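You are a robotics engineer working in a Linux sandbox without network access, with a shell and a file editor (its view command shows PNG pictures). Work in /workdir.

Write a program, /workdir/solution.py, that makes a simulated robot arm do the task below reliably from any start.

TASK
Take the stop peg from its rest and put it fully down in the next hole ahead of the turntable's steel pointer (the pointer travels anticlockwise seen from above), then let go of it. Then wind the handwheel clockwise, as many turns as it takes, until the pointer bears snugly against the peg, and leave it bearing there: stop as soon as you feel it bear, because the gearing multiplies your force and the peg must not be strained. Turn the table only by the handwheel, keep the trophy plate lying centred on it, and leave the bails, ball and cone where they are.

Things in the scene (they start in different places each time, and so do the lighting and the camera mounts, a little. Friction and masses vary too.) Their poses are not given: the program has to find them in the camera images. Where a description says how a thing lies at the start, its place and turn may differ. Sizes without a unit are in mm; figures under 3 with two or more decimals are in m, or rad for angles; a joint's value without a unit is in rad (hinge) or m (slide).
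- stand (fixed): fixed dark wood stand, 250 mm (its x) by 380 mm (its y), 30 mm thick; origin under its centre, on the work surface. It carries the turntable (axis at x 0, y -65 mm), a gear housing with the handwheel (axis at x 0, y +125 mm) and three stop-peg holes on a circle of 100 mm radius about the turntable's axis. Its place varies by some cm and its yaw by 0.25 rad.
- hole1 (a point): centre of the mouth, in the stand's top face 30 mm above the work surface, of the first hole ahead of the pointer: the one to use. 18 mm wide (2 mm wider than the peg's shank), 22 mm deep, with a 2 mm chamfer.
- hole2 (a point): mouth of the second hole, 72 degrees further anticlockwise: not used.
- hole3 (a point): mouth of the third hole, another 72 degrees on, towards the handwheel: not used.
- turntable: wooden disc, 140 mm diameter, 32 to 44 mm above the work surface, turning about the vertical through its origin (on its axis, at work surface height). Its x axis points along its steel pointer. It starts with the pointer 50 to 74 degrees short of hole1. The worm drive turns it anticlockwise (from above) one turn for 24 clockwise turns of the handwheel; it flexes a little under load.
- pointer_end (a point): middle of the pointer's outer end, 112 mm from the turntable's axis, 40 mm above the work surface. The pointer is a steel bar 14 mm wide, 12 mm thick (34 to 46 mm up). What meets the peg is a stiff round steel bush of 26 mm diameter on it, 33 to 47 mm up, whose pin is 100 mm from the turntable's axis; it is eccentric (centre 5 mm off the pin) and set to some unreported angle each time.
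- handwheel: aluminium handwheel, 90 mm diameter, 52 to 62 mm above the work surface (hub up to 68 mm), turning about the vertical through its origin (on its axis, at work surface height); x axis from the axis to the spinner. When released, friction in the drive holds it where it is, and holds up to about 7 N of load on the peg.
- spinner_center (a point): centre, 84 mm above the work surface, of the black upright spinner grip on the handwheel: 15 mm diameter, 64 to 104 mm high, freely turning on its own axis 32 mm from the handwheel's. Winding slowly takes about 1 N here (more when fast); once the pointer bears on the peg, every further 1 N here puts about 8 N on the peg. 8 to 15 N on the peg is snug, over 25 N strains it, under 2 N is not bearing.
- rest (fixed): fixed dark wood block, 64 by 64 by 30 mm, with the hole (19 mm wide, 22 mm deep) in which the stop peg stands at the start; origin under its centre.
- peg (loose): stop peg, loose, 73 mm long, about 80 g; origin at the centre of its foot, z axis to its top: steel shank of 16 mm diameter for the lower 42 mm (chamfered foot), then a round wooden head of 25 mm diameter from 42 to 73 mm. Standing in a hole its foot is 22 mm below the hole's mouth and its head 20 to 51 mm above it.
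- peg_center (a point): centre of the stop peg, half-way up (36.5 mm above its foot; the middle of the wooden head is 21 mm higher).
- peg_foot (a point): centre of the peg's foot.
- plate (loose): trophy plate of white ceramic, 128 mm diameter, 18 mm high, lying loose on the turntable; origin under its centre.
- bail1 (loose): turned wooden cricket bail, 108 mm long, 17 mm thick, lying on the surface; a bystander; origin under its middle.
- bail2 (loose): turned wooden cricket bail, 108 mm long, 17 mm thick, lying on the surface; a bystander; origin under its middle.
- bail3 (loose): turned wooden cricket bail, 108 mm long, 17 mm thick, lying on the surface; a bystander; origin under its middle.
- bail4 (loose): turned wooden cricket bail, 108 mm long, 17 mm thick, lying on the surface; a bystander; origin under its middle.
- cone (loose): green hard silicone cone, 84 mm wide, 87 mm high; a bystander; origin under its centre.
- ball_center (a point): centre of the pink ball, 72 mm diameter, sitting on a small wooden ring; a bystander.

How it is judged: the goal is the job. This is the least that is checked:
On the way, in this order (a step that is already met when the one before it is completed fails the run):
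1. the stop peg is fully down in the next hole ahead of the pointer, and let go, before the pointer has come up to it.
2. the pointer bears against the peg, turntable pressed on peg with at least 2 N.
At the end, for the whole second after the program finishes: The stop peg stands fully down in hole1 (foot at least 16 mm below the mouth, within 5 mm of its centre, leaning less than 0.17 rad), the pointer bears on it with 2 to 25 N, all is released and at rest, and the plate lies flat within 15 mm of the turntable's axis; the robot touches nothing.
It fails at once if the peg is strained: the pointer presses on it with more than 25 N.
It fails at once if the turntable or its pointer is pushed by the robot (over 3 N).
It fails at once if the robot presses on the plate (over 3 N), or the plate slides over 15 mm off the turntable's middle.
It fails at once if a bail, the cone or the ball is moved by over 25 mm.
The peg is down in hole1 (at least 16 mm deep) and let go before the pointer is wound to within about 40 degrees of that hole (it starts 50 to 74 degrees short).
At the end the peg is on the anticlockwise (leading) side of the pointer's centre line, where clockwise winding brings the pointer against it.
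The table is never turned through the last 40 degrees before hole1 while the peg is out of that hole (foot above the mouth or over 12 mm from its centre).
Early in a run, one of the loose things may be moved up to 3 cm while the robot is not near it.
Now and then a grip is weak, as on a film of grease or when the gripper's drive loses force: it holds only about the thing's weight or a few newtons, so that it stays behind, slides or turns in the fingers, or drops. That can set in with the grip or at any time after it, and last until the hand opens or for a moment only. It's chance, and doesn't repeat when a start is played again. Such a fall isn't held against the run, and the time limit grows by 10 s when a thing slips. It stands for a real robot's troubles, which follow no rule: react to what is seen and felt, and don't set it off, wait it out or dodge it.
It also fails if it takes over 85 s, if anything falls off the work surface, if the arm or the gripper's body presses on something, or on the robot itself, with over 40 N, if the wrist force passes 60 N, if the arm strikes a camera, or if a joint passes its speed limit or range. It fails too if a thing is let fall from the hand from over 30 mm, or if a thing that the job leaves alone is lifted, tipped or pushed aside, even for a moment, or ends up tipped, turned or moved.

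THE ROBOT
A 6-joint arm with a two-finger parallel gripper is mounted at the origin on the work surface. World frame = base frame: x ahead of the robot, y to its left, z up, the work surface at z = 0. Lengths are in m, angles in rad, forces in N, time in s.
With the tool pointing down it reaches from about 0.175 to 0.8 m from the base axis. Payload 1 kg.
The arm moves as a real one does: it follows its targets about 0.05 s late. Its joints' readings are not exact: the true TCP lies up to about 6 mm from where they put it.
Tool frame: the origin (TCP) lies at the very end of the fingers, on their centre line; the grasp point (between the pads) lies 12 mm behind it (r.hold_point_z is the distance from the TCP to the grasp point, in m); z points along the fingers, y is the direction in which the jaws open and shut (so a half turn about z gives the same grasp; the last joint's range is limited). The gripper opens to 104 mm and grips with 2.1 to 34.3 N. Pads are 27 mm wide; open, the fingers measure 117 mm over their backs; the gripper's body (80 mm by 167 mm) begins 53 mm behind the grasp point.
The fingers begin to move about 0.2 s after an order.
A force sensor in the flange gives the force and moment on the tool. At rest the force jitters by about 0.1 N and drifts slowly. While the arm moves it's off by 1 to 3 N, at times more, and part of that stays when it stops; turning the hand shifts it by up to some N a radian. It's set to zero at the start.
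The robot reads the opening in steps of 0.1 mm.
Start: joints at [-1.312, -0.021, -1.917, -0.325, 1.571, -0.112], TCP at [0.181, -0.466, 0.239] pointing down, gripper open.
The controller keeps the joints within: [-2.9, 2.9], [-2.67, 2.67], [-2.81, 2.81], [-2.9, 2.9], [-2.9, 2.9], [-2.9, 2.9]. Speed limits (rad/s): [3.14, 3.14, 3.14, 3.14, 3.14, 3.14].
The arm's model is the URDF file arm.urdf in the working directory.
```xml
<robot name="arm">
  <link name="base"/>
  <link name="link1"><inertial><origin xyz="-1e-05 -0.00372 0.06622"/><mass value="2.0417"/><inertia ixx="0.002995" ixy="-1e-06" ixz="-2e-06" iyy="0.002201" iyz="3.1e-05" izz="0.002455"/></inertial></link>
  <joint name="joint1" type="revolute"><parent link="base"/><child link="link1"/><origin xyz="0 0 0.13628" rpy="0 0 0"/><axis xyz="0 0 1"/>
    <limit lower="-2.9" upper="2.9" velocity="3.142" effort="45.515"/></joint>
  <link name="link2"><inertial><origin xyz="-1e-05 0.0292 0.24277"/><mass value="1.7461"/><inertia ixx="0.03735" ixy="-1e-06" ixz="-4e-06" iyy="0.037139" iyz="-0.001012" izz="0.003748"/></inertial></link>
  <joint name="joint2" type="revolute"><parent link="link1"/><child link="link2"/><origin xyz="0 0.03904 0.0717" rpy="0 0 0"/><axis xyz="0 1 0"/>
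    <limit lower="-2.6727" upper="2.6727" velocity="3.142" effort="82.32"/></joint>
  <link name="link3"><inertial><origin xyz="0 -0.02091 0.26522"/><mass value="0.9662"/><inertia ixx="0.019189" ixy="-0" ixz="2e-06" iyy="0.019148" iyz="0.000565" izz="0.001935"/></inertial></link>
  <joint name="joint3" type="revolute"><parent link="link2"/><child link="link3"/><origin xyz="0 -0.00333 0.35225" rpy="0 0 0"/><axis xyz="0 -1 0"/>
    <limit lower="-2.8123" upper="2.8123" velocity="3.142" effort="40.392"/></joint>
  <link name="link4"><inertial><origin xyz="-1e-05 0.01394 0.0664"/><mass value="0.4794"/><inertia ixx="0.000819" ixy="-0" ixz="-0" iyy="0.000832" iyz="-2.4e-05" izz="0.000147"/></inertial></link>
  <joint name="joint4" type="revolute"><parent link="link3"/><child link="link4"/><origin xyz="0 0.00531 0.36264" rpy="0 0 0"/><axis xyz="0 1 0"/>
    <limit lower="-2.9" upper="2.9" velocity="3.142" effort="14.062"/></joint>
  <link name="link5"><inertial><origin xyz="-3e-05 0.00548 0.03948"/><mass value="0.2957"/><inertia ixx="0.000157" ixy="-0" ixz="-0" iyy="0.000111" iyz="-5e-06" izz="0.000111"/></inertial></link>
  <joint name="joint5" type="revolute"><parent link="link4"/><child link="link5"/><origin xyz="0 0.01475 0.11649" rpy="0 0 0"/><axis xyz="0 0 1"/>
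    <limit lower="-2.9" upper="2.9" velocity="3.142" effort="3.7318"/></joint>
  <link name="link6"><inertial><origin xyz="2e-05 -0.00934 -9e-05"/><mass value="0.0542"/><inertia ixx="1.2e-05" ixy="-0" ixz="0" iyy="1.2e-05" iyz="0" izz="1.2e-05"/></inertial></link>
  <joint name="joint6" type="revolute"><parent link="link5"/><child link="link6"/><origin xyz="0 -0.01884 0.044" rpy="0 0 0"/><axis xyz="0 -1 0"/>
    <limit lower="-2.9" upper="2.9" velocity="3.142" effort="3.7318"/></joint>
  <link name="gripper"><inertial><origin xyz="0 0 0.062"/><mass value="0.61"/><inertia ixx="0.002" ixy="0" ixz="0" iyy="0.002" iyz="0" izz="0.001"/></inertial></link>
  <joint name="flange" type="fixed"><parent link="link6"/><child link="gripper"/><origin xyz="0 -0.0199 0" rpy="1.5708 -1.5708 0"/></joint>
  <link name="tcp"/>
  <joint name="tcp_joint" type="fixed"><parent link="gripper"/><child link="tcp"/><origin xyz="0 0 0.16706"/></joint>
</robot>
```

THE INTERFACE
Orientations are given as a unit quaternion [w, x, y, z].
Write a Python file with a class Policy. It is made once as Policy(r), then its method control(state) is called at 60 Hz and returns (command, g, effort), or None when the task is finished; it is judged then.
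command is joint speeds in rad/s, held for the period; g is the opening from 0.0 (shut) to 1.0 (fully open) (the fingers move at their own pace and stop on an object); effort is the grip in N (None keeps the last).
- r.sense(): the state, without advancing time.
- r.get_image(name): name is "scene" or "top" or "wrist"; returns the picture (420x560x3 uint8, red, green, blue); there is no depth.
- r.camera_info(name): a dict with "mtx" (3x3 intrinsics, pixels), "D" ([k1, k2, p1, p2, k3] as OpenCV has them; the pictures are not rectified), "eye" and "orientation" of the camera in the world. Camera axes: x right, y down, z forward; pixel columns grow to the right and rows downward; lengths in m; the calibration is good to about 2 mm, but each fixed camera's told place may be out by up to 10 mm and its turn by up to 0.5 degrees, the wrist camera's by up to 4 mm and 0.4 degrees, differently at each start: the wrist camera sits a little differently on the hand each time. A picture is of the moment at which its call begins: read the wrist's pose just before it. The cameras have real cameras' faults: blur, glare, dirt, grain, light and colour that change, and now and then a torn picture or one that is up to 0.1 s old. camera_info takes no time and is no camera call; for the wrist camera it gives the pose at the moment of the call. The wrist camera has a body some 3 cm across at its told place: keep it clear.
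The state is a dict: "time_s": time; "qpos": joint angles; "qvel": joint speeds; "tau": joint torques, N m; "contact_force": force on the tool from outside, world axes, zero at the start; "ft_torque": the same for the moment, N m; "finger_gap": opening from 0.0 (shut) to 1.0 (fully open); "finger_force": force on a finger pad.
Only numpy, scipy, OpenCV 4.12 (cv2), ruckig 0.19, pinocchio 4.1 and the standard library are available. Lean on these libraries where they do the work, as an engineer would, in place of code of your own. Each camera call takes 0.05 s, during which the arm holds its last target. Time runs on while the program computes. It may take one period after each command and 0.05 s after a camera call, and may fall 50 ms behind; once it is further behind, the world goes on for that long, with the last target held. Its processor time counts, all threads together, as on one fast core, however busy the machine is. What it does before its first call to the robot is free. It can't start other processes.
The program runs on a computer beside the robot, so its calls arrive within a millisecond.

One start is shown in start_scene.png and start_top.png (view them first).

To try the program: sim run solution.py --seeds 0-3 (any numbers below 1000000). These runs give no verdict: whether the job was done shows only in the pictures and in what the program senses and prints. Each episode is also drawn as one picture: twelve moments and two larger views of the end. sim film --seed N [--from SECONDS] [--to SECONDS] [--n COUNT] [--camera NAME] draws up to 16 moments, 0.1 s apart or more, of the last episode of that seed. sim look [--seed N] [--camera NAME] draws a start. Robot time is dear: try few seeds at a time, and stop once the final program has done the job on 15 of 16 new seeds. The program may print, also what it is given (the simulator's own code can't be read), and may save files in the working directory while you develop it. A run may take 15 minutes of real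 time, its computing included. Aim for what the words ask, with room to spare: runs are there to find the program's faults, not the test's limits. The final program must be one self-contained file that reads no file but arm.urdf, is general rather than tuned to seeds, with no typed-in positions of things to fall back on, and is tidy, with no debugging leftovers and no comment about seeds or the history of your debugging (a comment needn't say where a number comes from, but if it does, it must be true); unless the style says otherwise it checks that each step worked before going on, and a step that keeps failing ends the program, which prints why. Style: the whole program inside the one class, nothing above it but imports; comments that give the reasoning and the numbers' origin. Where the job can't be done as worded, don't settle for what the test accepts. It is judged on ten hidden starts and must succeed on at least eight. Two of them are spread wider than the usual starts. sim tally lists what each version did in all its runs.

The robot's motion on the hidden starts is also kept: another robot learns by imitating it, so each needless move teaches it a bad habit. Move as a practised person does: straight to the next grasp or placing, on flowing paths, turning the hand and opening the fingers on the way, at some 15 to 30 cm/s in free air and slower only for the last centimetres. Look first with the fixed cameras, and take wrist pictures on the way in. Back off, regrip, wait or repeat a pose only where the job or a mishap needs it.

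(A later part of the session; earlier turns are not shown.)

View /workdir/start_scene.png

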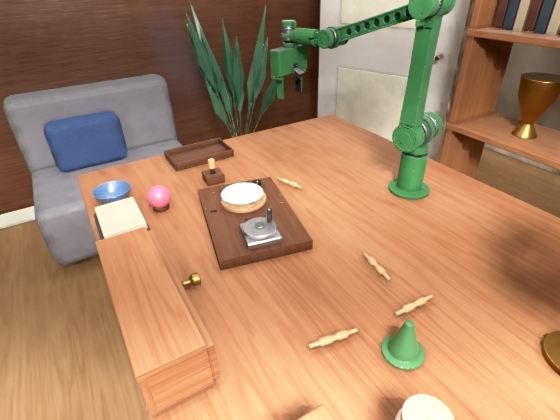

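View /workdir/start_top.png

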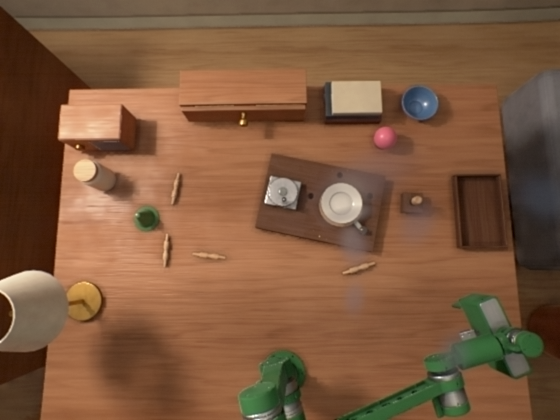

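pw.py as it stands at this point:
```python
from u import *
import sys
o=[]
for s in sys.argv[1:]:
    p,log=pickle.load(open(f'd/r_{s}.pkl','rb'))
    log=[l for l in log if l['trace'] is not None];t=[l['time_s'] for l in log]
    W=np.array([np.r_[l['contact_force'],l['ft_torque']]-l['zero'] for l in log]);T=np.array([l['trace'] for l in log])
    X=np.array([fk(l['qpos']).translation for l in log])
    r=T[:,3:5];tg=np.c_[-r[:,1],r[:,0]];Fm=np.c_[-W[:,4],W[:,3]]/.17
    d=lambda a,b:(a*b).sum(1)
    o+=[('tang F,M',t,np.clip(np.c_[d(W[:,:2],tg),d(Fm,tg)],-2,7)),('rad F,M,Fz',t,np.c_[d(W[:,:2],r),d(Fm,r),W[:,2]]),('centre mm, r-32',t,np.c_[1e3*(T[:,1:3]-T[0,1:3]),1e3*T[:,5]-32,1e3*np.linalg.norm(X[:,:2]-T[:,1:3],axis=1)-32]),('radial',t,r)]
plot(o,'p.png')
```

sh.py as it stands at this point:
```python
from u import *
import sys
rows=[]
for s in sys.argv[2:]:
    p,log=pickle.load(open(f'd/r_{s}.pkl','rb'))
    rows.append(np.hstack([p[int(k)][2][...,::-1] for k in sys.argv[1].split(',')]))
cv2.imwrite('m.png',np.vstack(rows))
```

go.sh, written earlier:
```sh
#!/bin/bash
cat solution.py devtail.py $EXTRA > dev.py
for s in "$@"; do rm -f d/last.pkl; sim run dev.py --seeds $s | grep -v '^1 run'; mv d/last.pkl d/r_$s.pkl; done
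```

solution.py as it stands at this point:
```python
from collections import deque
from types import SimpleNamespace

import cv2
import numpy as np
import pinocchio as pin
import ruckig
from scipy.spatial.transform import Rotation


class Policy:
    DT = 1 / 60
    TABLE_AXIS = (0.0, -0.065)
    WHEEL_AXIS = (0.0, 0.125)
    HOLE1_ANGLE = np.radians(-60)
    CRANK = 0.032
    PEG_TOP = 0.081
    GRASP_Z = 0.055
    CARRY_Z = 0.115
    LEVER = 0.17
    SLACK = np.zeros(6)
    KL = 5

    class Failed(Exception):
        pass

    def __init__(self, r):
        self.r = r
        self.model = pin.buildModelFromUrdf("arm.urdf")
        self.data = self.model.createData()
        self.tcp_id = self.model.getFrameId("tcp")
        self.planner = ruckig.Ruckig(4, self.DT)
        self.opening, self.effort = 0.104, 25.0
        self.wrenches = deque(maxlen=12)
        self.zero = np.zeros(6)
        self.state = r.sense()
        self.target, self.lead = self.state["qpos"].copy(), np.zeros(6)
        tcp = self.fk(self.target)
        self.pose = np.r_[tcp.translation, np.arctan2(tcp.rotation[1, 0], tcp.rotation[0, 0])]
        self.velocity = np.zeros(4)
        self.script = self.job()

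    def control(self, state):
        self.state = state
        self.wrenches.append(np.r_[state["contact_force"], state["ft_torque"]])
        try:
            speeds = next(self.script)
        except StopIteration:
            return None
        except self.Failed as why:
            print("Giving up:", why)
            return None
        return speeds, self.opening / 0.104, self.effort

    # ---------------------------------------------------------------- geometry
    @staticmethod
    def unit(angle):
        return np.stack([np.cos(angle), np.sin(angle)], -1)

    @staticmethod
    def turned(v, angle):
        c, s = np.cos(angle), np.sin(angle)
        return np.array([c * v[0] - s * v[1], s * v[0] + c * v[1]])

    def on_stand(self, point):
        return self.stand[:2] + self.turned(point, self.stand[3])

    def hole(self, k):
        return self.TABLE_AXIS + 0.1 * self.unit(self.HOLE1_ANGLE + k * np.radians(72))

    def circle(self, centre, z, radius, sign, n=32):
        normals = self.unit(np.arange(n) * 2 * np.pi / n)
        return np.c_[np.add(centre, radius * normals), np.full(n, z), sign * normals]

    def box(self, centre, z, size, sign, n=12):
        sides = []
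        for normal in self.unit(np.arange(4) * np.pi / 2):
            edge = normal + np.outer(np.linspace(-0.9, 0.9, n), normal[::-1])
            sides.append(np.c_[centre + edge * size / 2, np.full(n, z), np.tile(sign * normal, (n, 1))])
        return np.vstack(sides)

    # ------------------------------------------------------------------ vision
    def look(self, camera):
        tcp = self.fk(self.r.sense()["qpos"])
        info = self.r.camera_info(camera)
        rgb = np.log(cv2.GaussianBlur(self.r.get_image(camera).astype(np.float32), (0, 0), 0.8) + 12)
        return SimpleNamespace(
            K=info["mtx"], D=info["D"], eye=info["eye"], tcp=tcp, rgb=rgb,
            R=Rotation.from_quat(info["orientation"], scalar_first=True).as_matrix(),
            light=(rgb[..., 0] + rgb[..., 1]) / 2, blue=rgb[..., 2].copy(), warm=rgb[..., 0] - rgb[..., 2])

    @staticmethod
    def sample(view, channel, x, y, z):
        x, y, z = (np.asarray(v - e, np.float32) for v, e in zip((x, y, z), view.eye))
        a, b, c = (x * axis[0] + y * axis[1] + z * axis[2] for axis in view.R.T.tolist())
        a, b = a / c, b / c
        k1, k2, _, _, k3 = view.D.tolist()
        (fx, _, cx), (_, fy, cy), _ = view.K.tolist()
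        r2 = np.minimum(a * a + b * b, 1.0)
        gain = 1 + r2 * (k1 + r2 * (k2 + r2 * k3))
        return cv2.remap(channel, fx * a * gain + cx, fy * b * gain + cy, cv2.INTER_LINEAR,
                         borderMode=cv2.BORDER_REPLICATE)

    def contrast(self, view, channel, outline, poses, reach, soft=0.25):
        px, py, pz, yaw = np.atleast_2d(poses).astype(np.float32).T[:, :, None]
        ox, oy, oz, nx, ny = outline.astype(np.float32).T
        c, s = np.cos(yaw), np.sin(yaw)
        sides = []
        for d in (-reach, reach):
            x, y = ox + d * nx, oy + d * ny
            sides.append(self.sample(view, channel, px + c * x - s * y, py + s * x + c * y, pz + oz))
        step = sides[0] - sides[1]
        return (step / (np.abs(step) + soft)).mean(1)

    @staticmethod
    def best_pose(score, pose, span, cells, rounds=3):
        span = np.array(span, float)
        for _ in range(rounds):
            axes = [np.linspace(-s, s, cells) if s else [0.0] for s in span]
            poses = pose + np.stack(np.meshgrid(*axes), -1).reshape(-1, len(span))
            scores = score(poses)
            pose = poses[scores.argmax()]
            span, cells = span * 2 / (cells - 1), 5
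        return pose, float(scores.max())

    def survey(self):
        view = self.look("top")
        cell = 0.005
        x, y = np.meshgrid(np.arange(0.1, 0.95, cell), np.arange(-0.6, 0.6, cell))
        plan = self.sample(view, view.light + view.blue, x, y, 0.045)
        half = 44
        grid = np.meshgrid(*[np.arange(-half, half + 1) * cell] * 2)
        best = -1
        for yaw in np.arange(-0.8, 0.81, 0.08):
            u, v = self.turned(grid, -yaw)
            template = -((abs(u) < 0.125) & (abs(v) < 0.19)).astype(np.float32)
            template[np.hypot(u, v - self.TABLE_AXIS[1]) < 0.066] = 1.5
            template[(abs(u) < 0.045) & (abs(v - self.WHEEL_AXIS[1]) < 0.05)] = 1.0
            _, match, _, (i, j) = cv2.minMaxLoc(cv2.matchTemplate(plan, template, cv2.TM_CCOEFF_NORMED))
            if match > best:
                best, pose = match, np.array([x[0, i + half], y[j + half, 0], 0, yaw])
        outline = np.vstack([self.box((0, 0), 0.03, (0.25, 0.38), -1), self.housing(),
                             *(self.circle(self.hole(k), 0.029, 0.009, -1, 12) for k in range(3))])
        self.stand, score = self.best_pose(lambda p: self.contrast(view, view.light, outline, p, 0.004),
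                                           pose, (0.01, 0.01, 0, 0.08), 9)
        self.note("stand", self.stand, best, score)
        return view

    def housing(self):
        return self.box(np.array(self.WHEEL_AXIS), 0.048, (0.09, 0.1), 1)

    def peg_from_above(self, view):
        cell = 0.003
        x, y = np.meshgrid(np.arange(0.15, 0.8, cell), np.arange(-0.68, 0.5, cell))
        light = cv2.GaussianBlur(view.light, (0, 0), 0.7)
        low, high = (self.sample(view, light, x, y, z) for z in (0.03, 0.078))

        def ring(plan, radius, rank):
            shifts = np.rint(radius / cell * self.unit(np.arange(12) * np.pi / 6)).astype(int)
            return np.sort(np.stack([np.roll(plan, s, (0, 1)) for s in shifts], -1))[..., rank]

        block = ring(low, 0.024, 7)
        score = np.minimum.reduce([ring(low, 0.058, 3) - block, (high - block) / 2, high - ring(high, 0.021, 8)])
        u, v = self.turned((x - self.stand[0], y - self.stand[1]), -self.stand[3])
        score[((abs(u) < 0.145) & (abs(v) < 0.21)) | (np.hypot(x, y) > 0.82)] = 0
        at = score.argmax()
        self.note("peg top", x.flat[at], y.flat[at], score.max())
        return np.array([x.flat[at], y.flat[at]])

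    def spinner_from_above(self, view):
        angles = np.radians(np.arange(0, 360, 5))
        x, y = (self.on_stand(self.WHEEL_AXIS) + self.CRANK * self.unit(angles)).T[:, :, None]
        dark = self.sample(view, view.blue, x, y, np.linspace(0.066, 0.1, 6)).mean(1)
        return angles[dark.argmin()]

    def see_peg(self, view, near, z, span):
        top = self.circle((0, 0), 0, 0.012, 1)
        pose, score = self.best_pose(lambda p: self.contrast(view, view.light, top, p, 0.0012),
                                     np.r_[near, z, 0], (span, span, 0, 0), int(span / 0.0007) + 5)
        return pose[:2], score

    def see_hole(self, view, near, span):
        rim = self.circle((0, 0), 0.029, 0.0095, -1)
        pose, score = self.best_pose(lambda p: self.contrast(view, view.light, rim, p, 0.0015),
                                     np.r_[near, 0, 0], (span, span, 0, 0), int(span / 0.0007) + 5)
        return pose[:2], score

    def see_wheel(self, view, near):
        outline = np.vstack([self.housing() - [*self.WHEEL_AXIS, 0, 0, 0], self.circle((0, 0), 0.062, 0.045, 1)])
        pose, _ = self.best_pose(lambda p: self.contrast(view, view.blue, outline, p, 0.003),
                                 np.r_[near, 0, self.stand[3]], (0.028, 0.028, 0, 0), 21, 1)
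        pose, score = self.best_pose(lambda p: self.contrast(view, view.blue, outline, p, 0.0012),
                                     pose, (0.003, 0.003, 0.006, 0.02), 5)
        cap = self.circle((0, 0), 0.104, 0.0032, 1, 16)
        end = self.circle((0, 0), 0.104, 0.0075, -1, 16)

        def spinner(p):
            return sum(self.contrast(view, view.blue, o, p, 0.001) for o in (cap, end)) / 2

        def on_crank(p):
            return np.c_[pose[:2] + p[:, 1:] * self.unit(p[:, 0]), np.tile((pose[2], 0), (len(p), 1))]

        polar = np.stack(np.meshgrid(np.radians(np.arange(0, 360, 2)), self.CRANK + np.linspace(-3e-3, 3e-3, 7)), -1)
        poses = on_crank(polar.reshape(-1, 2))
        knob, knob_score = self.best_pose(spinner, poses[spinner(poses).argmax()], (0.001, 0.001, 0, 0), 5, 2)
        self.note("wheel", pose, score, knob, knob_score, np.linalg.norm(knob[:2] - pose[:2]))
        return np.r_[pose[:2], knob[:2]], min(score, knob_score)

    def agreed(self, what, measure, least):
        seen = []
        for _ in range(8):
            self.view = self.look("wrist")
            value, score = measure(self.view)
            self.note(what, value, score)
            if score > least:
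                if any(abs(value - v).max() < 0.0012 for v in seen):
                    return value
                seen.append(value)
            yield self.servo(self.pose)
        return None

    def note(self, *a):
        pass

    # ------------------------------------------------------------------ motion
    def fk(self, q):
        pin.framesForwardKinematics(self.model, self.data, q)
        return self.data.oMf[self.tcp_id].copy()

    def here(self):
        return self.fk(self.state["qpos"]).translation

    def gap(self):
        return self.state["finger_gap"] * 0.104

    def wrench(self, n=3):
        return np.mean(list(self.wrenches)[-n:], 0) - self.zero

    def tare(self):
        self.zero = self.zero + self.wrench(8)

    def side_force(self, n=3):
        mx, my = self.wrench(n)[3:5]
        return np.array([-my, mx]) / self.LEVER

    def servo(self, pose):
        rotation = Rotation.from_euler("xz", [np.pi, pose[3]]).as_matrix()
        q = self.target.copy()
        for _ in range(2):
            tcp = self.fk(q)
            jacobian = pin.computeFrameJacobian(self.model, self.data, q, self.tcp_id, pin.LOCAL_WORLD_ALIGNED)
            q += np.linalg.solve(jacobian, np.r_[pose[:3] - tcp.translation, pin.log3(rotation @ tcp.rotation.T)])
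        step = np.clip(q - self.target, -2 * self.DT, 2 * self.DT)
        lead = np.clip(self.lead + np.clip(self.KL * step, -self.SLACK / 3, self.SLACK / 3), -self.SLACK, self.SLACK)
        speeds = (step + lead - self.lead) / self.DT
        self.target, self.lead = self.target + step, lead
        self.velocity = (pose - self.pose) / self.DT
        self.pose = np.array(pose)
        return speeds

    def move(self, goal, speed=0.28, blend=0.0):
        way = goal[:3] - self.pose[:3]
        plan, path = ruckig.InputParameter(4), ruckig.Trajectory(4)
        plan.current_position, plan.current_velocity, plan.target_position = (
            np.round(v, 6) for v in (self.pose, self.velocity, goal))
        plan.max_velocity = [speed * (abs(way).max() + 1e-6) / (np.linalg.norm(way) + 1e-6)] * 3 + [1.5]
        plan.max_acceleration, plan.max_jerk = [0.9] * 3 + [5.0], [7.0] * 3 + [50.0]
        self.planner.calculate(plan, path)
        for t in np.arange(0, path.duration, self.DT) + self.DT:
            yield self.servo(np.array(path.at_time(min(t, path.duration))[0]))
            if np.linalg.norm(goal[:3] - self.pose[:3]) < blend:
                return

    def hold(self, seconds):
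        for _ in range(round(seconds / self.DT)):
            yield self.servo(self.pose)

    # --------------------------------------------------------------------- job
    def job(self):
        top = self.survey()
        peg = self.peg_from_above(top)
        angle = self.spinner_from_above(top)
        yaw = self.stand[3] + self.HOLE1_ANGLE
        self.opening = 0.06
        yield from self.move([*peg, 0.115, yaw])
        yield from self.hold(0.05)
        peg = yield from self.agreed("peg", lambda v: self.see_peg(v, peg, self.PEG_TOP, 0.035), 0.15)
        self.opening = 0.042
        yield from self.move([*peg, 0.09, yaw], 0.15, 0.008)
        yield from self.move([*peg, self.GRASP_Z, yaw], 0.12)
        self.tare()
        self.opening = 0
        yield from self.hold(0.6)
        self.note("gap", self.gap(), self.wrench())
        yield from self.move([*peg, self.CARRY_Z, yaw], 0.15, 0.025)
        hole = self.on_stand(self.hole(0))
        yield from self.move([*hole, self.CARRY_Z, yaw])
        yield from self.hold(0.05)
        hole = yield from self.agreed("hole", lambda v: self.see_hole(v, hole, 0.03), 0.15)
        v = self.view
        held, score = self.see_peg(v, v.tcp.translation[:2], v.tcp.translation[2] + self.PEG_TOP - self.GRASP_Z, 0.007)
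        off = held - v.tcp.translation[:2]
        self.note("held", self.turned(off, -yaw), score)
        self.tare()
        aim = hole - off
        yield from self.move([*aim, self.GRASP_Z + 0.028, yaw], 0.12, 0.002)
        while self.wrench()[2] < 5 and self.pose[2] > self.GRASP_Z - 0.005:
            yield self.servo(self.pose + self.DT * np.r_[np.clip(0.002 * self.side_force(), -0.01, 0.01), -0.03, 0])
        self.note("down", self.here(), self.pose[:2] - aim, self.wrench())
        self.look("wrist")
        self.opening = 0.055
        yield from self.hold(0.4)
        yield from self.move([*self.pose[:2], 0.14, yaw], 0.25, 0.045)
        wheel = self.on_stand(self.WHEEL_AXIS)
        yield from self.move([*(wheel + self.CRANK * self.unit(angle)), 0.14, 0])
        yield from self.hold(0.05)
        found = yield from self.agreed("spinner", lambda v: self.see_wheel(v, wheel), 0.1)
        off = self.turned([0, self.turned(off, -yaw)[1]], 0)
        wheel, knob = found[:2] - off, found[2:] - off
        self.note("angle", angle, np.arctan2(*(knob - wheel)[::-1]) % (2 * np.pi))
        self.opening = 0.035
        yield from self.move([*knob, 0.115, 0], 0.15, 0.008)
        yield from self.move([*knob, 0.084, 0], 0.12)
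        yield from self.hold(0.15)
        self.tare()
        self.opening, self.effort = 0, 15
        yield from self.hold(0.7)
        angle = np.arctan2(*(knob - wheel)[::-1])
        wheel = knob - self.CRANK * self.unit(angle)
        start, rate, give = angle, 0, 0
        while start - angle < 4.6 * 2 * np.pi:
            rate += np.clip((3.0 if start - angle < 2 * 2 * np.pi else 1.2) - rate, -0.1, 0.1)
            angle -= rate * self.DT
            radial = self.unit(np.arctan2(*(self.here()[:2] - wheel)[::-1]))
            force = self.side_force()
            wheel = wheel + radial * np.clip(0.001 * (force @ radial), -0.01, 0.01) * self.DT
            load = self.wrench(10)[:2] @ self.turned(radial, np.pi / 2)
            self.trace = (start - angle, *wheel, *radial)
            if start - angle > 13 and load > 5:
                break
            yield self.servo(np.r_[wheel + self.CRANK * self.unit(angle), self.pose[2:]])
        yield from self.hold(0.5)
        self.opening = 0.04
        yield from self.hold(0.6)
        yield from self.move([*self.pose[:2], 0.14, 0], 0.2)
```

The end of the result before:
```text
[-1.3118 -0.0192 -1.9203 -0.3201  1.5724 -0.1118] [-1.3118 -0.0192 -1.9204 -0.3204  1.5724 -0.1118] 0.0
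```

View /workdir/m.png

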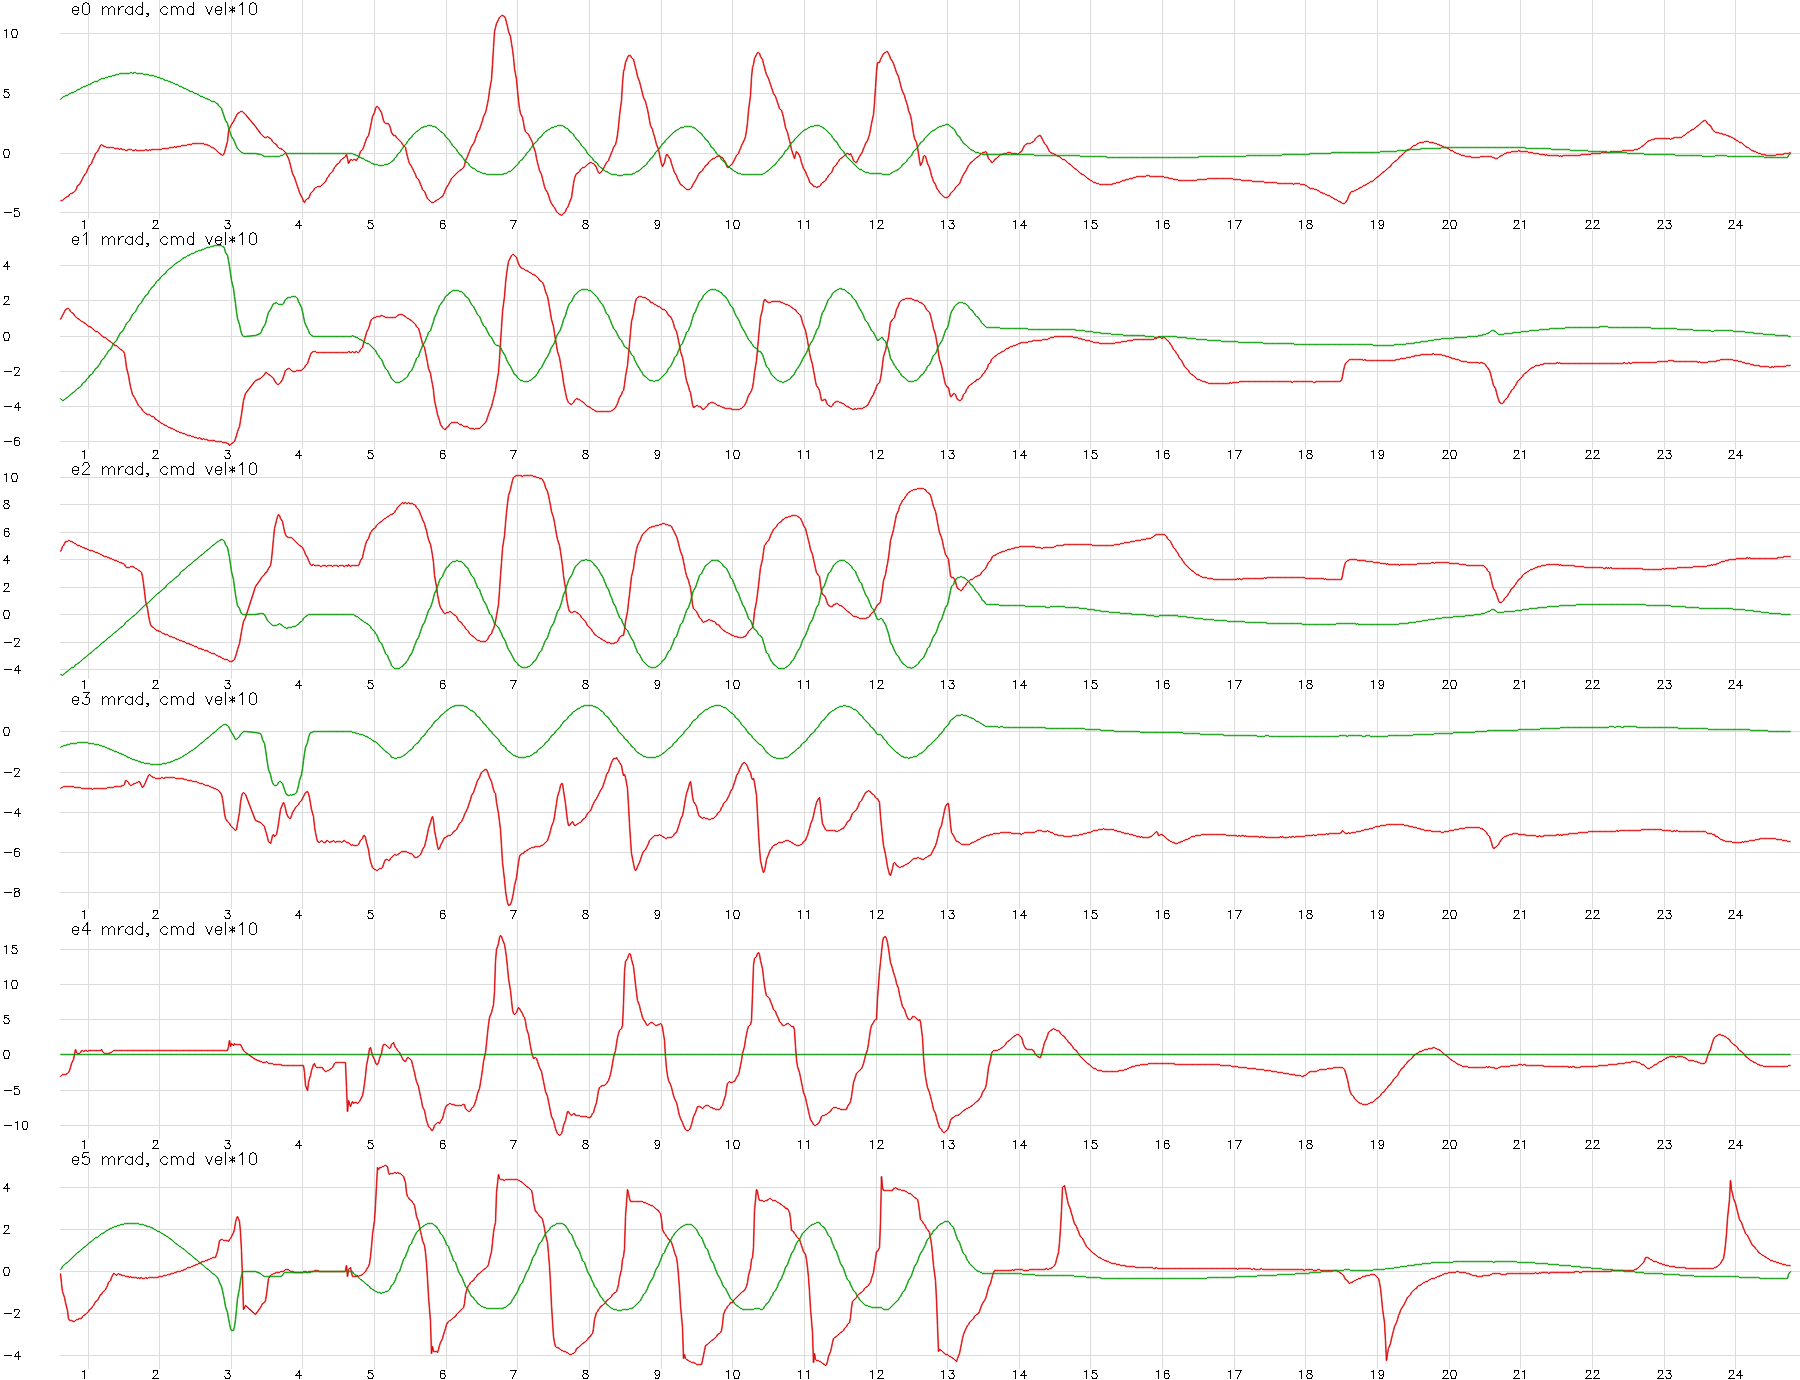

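```bash
cd /workdir; python - <<'E'
s=open('solution.py').read()
s=s.replace("    SLACK = np.zeros(6)\n    KL = 5\n","    START = np.array([-1.312, -0.021, -1.917, -0.325, 1.571, -0.112])\n").replace("CARRY_Z = 0.115","CARRY_Z = 0.13")
s=s.replace('self.target, self.lead = self.state["qpos"].copy(), np.zeros(6)','self.target = self.START')
a=s.index('        lead = np.clip');b=s.index('        self.velocity = (pose')
s=s[:a]+'        self.target = self.target + step\n'+s[b:]
s=s.replace("        return speeds\n\n    def move(self, goal, speed=0.28, blend=0.0):","        return step / self.DT\n\n    def move(self, goal, speed=0.28, blend=0.0, give=0.0):")
s=s.replace('''        for t in np.arange(0, path.duration, self.DT) + self.DT:
            yield self.servo(np.array(path.at_time(min(t, path.duration))[0]))
''','''        given = np.zeros(4)
        for t in np.arange(0, path.duration, self.DT) + self.DT:
            given[:2] += np.clip(give * self.side_force(1), -0.015, 0.015) * self.DT
            yield self.servo(path.at_time(min(t, path.duration))[0] + given)
''').replace("goal[:3] - self.pose[:3]) < blend","(goal + given - self.pose)[:3]) < blend")
s=s.replace("0.104, 25.0","0.104, 30.0")
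a=s.index('    def job(')
s=s[:a]+'''    def see_bush(self, view, hole):
        toward = self.stand[3] + self.HOLE1_ANGLE
        axis = hole - 0.1 * self.unit(toward)
        pin_head = self.circle((0.1, 0), 0.049, 0.0042, 1, 16)
        bar = self.box(np.array([0.076, 0]), 0.046, (0.012, 0.014), 1, 6)[[*range(6, 12), *range(18, 24)]]

        def pointer(p):
            return (2 * self.contrast(view, view.warm, pin_head, p, 0.0015, 0.15)
                    + self.contrast(view, view.light, pin_head, p, 0.0015)
                    + self.contrast(view, view.blue, bar, p, 0.0015)) / 4

        def on_axis(p):
            return np.c_[axis + p[:, 1:] * self.unit(p[:, 0]), np.zeros(len(p)), p[:, 0]]

        (angle, out), pin_score = self.best_pose(lambda p: pointer(on_axis(p)), [toward - np.radians(62), 0], (np.radians(17), 0.004), 61)
        pin_at = axis + (0.1 + out) * self.unit(angle)
        rim = self.circle((0, 0), 0.047, 0.013, -1)
        poses = np.c_[pin_at + 0.005 * self.unit(np.radians(np.arange(0, 360, 5))), np.zeros((72, 2))]
        scores = self.contrast(view, view.warm, rim, poses, 0.0015, 0.15)
        bush = poses[scores.argmax(), :2] - axis
        radius = np.linalg.norm(bush)
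        touch = np.arccos((radius ** 2 + 0.1 ** 2 - 0.021 ** 2) / (2 * radius * 0.1))
        left = 24 * (toward - np.arctan2(bush[1], bush[0]) - touch)
        self.note("bush", np.degrees(toward - angle), out, pin_score, scores.max(), left)
        return left

    def job(self):
        top = self.survey()
        rough = self.peg_from_above(top)
        angle = self.spinner_from_above(top)
        yaw = self.stand[3] + self.HOLE1_ANGLE
        self.opening = 0.06
        yield from self.move([*rough, 0.115, yaw])
        peg = yield from self.agreed("peg", lambda v: self.see_peg(v, rough, self.PEG_TOP, 0.035), 0.15)
        self.stand[:2] += peg - rough
        self.opening = 0.042
        yield from self.move([*peg, 0.09, yaw], 0.15, 0.008)
        yield from self.move([*peg, self.GRASP_Z, yaw], 0.12)
        self.opening = 0
        yield from self.hold(0.2)
        self.tare()
        yield from self.hold(0.2)
        self.look("wrist")
        self.note("gap", self.gap(), self.wrench(), self.here() - self.pose[:3])
        yield from self.move([*peg, self.GRASP_Z + 0.06, yaw], 0.1, 0.033, 0.002)
        hole = self.on_stand(self.hole(0))
        yield from self.move([*hole, self.CARRY_Z, yaw])
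        self.note("guess", hole)
        hole = yield from self.agreed("hole", lambda v: self.see_hole(v, hole, 0.02), 0.15)
        left = self.see_bush(self.view, hole)
        self.tare()
        aim = hole
        yield from self.move([*aim, self.GRASP_Z + 0.024, yaw], 0.12, 0.003)
        while self.wrench()[2] < 5 and self.pose[2] > self.GRASP_Z - 0.005:
            yield self.servo(self.pose + self.DT * np.r_[np.clip(0.002 * self.side_force(1), -0.015, 0.015), -0.03, 0])
        self.note("down", self.here(), self.here()[:2] - aim, self.wrench())
        self.opening = 0.055
        self.look("wrist")
        yield from self.hold(0.3)
        yield from self.move([*self.pose[:2], 0.14, yaw], 0.25, 0.045)
        wheel = self.on_stand(self.WHEEL_AXIS)
        yield from self.move([*(wheel + self.CRANK * self.unit(angle)), 0.14, 0])
        found = yield from self.agreed("spinner", lambda v: self.see_wheel(v, wheel), 0.1)
        wheel, knob = found[:2], found[2:]
        self.opening = 0.035
        yield from self.move([*knob, 0.115, 0], 0.15, 0.008)
        yield from self.move([*knob, 0.084, 0], 0.12)
        self.opening, self.effort = 0, 15
        yield from self.hold(0.2)
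        self.tare()
        yield from self.hold(0.15)
        angle = np.arctan2(*(knob - wheel)[::-1])
        wheel = knob - self.CRANK * self.unit(angle)
        start, rate, radius, z, felt, drag, firm = angle, 0, self.CRANK, self.pose[2], deque(maxlen=4), [], 0
        while firm < 8 and start - angle < 30:
            arm = self.here()[:2] - wheel
            radial = arm / np.linalg.norm(arm)
            force = self.side_force(1)
            felt.append(force @ self.turned(radial, np.pi / 2))
            to_go = left - 0.4 - (start - angle)
            want = np.clip(0.5 + 2.5 * to_go, 0.5, 3.2)
            friction = np.clip(np.percentile(drag, 30), 0.6, 1.7) if len(drag) > 10 else 1.3
            if want < 0.9:
                drag.append(felt[-1] - 0.95 * rate)
                short = friction + 1.5 - np.mean(felt)
                want = np.clip(0.8 * short, -0.3, want)
                firm = firm + 1 if short < 0.25 else 0
            rate += np.clip(want - rate, -0.15, 0.1)
            angle -= rate * self.DT
            radius += np.clip(0.0015 * (force @ radial), -0.02, 0.02) * self.DT
            z += 0.0005 * self.wrench(2)[2] * self.DT
            wheel = wheel + 0.5 * (arm - self.CRANK * radial) * abs(rate) * self.DT
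            self.trace = (start - angle, *wheel, *radial, radius, rate, friction)
            yield self.servo(np.r_[wheel + radius * self.unit(angle), z, 0])
        self.note("bears", start - angle, left, friction, np.mean(felt))
        self.opening = 0.04
        yield from self.hold(0.35)
        yield from self.move([*self.pose[:2], 0.13, 0], 0.2)
'''
open('solution.py','w').write(s)
E
./go.sh 0 9 2; python pw.py 0 9;  python sh.py 3,5,6 0 9 2
```

View /workdir/p.png

View /workdir/m.png

```text
seed 0: ran (21.03 s, 0.2 s of it while the program computed)
  peaks (forces smoothed over 0.04 s; joint_speed as a share of its limit): {'wrist_N': 15.44, 'joint_speed': 0.25}
  printed:
    0.18 #0 stand [ 0.5656  0.1025  0.     -0.06  ] 0.749 0.457
    0.18 #0 peg top 0.546 -0.311 0.4372
    2.13 #1 peg [ 0.5431 -0.3123] 0.4301
    2.20 #2 peg [ 0.5431 -0.3123] 0.425
    3.45 #3 gap 0.0244 [-0.5055 -0.2875  0.3314  0.0035  0.0199 -0.0082] [-0.0002 -0.0005 -0.0004]
    5.25 #3 guess [ 0.6035 -0.0531]
    5.30 #4 hole [ 0.5985 -0.0475] 0.5907
    5.37 #5 hole [ 0.5985 -0.0478] 0.5849
    5.37 #5 bush 53.5 0.0014 0.4357 0.1688 16.2442
    6.90 #5 down [ 0.5996 -0.0491  0.0545] [ 0.001  -0.0013] [-2.7151  0.9681  6.9198 -0.0042  0.6197  0.0026]
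    9.15 #7 wheel [ 0.5626  0.2292  0.003  -0.05  ] 0.4813 [0.5315 0.2352 0.003  0.    ] 0.2885 0.0316
    9.15 #7 spinner [0.5626 0.2292 0.5315 0.2352] 0.2885
    9.22 #8 wheel [ 0.5626  0.2292  0.003  -0.0525] 0.4778 [0.5315 0.2353 0.003  0.    ] 0.2755 0.0317
    9.22 #8 spinner [0.5626 0.2292 0.5315 0.2353] 0.2755
    18.72 #8 bears 17.1043 16.2442 1.4035 2.7089
seed 0 drawn, picture: /workdir/pics/film_25_0.png
seed 9: ran (23.97 s, 0.19 s of it while the program computed)
  peaks (forces smoothed over 0.04 s; joint_speed as a share of its limit): {'wrist_N': 20.06, 'joint_speed': 0.22}
  printed:
    0.05 #0 stand [0.5425 0.015  0.     0.14  ] 0.7423 0.4575
    0.14 #0 peg top 0.42 -0.311 0.3064
    1.68 #1 peg [ 0.4138 -0.3116] 0.5196
    1.74 #2 peg [ 0.4142 -0.3116] 0.5222
    2.99 #3 gap 0.0244 [ 0.0733  0.4099 -0.2266 -0.0263  0.0155 -0.0008] [-0.0001 -0.0007  0.    ]
    4.71 #3 guess [ 0.6073 -0.1288]
    4.76 #4 hole [ 0.603  -0.1294] 0.6678
    4.83 #5 hole [ 0.6026 -0.1294] 0.6673
    4.83 #5 bush 72.7667 0.0009 0.7124 0.3685 25.7746
    6.38 #5 down [ 0.6042 -0.1305  0.0546] [ 0.0015 -0.0011] [-1.7091  0.1038  5.4997  0.0041  0.3394  0.003 ]
    8.49 #7 wheel [ 0.5151  0.1365 -0.0007  0.1325] 0.5155 [ 0.5201  0.1043 -0.0007  0.    ] 0.6103 0.0326
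    8.49 #7 spinner [0.5151 0.1365 0.5201 0.1043] 0.5155
    8.56 #8 wheel [ 0.5151  0.1366 -0.0007  0.1325] 0.5177 [ 0.52    0.1045 -0.0007  0.    ] 0.6318 0.0325
    8.56 #8 spinner [0.5151 0.1366 0.52   0.1045] 0.5177
    21.62 #8 bears 26.9042 25.7746 1.1569 2.4844
seed 9 drawn, picture: /workdir/pics/film_26_9.png
seed 2: ran (22.9 s)
  peaks (forces smoothed over 0.04 s; joint_speed as a share of its limit): {'wrist_N': 19.61, 'joint_speed': 0.25}
  printed:
    0.05 #0 stand [ 0.6006  0.0256  0.     -0.205 ] 0.7507 0.5164
    0.05 #0 peg top 0.57 -0.413 0.3563
    2.00 #1 peg [ 0.5719 -0.4166] 0.5784
    2.07 #2 peg [ 0.5716 -0.4169] 0.4281
    3.32 #3 gap 0.0244 [-0.1466 -0.5682  0.2928 -0.0415  0.0429 -0.0019] [-0.0001  0.0002 -0.0007]
    5.18 #3 guess [ 0.6203 -0.1369]
    5.23 #4 hole [ 0.6081 -0.1303] 0.472
    5.30 #5 hole [ 0.6081 -0.1303] 0.4601
    5.30 #5 bush 66.675 -0.0005 0.6835 0.2093 22.0405
    6.85 #5 down [ 0.6096 -0.1315  0.0544] [ 0.0014 -0.0012] [-2.6747  1.0007  7.9525  0.0917  0.811  -0.0102]
    9.17 #7 wheel [ 0.6126  0.1482 -0.003  -0.19  ] 0.5063 [ 0.5978  0.1767 -0.003   0.    ] 0.4326 0.0321
    9.17 #7 spinner [0.6126 0.1482 0.5978 0.1767] 0.4326
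    9.23 #8 wheel [ 0.6122  0.1482 -0.003  -0.19  ] 0.5045 [ 0.5979  0.1767 -0.003   0.    ] 0.4291 0.0319
    9.23 #8 spinner [0.6122 0.1482 0.5979 0.1767] 0.4291
    20.63 #8 bears 22.9024 22.0405 1.0038 2.284
seed 2 drawn, picture: /workdir/pics/film_27_2.png
```

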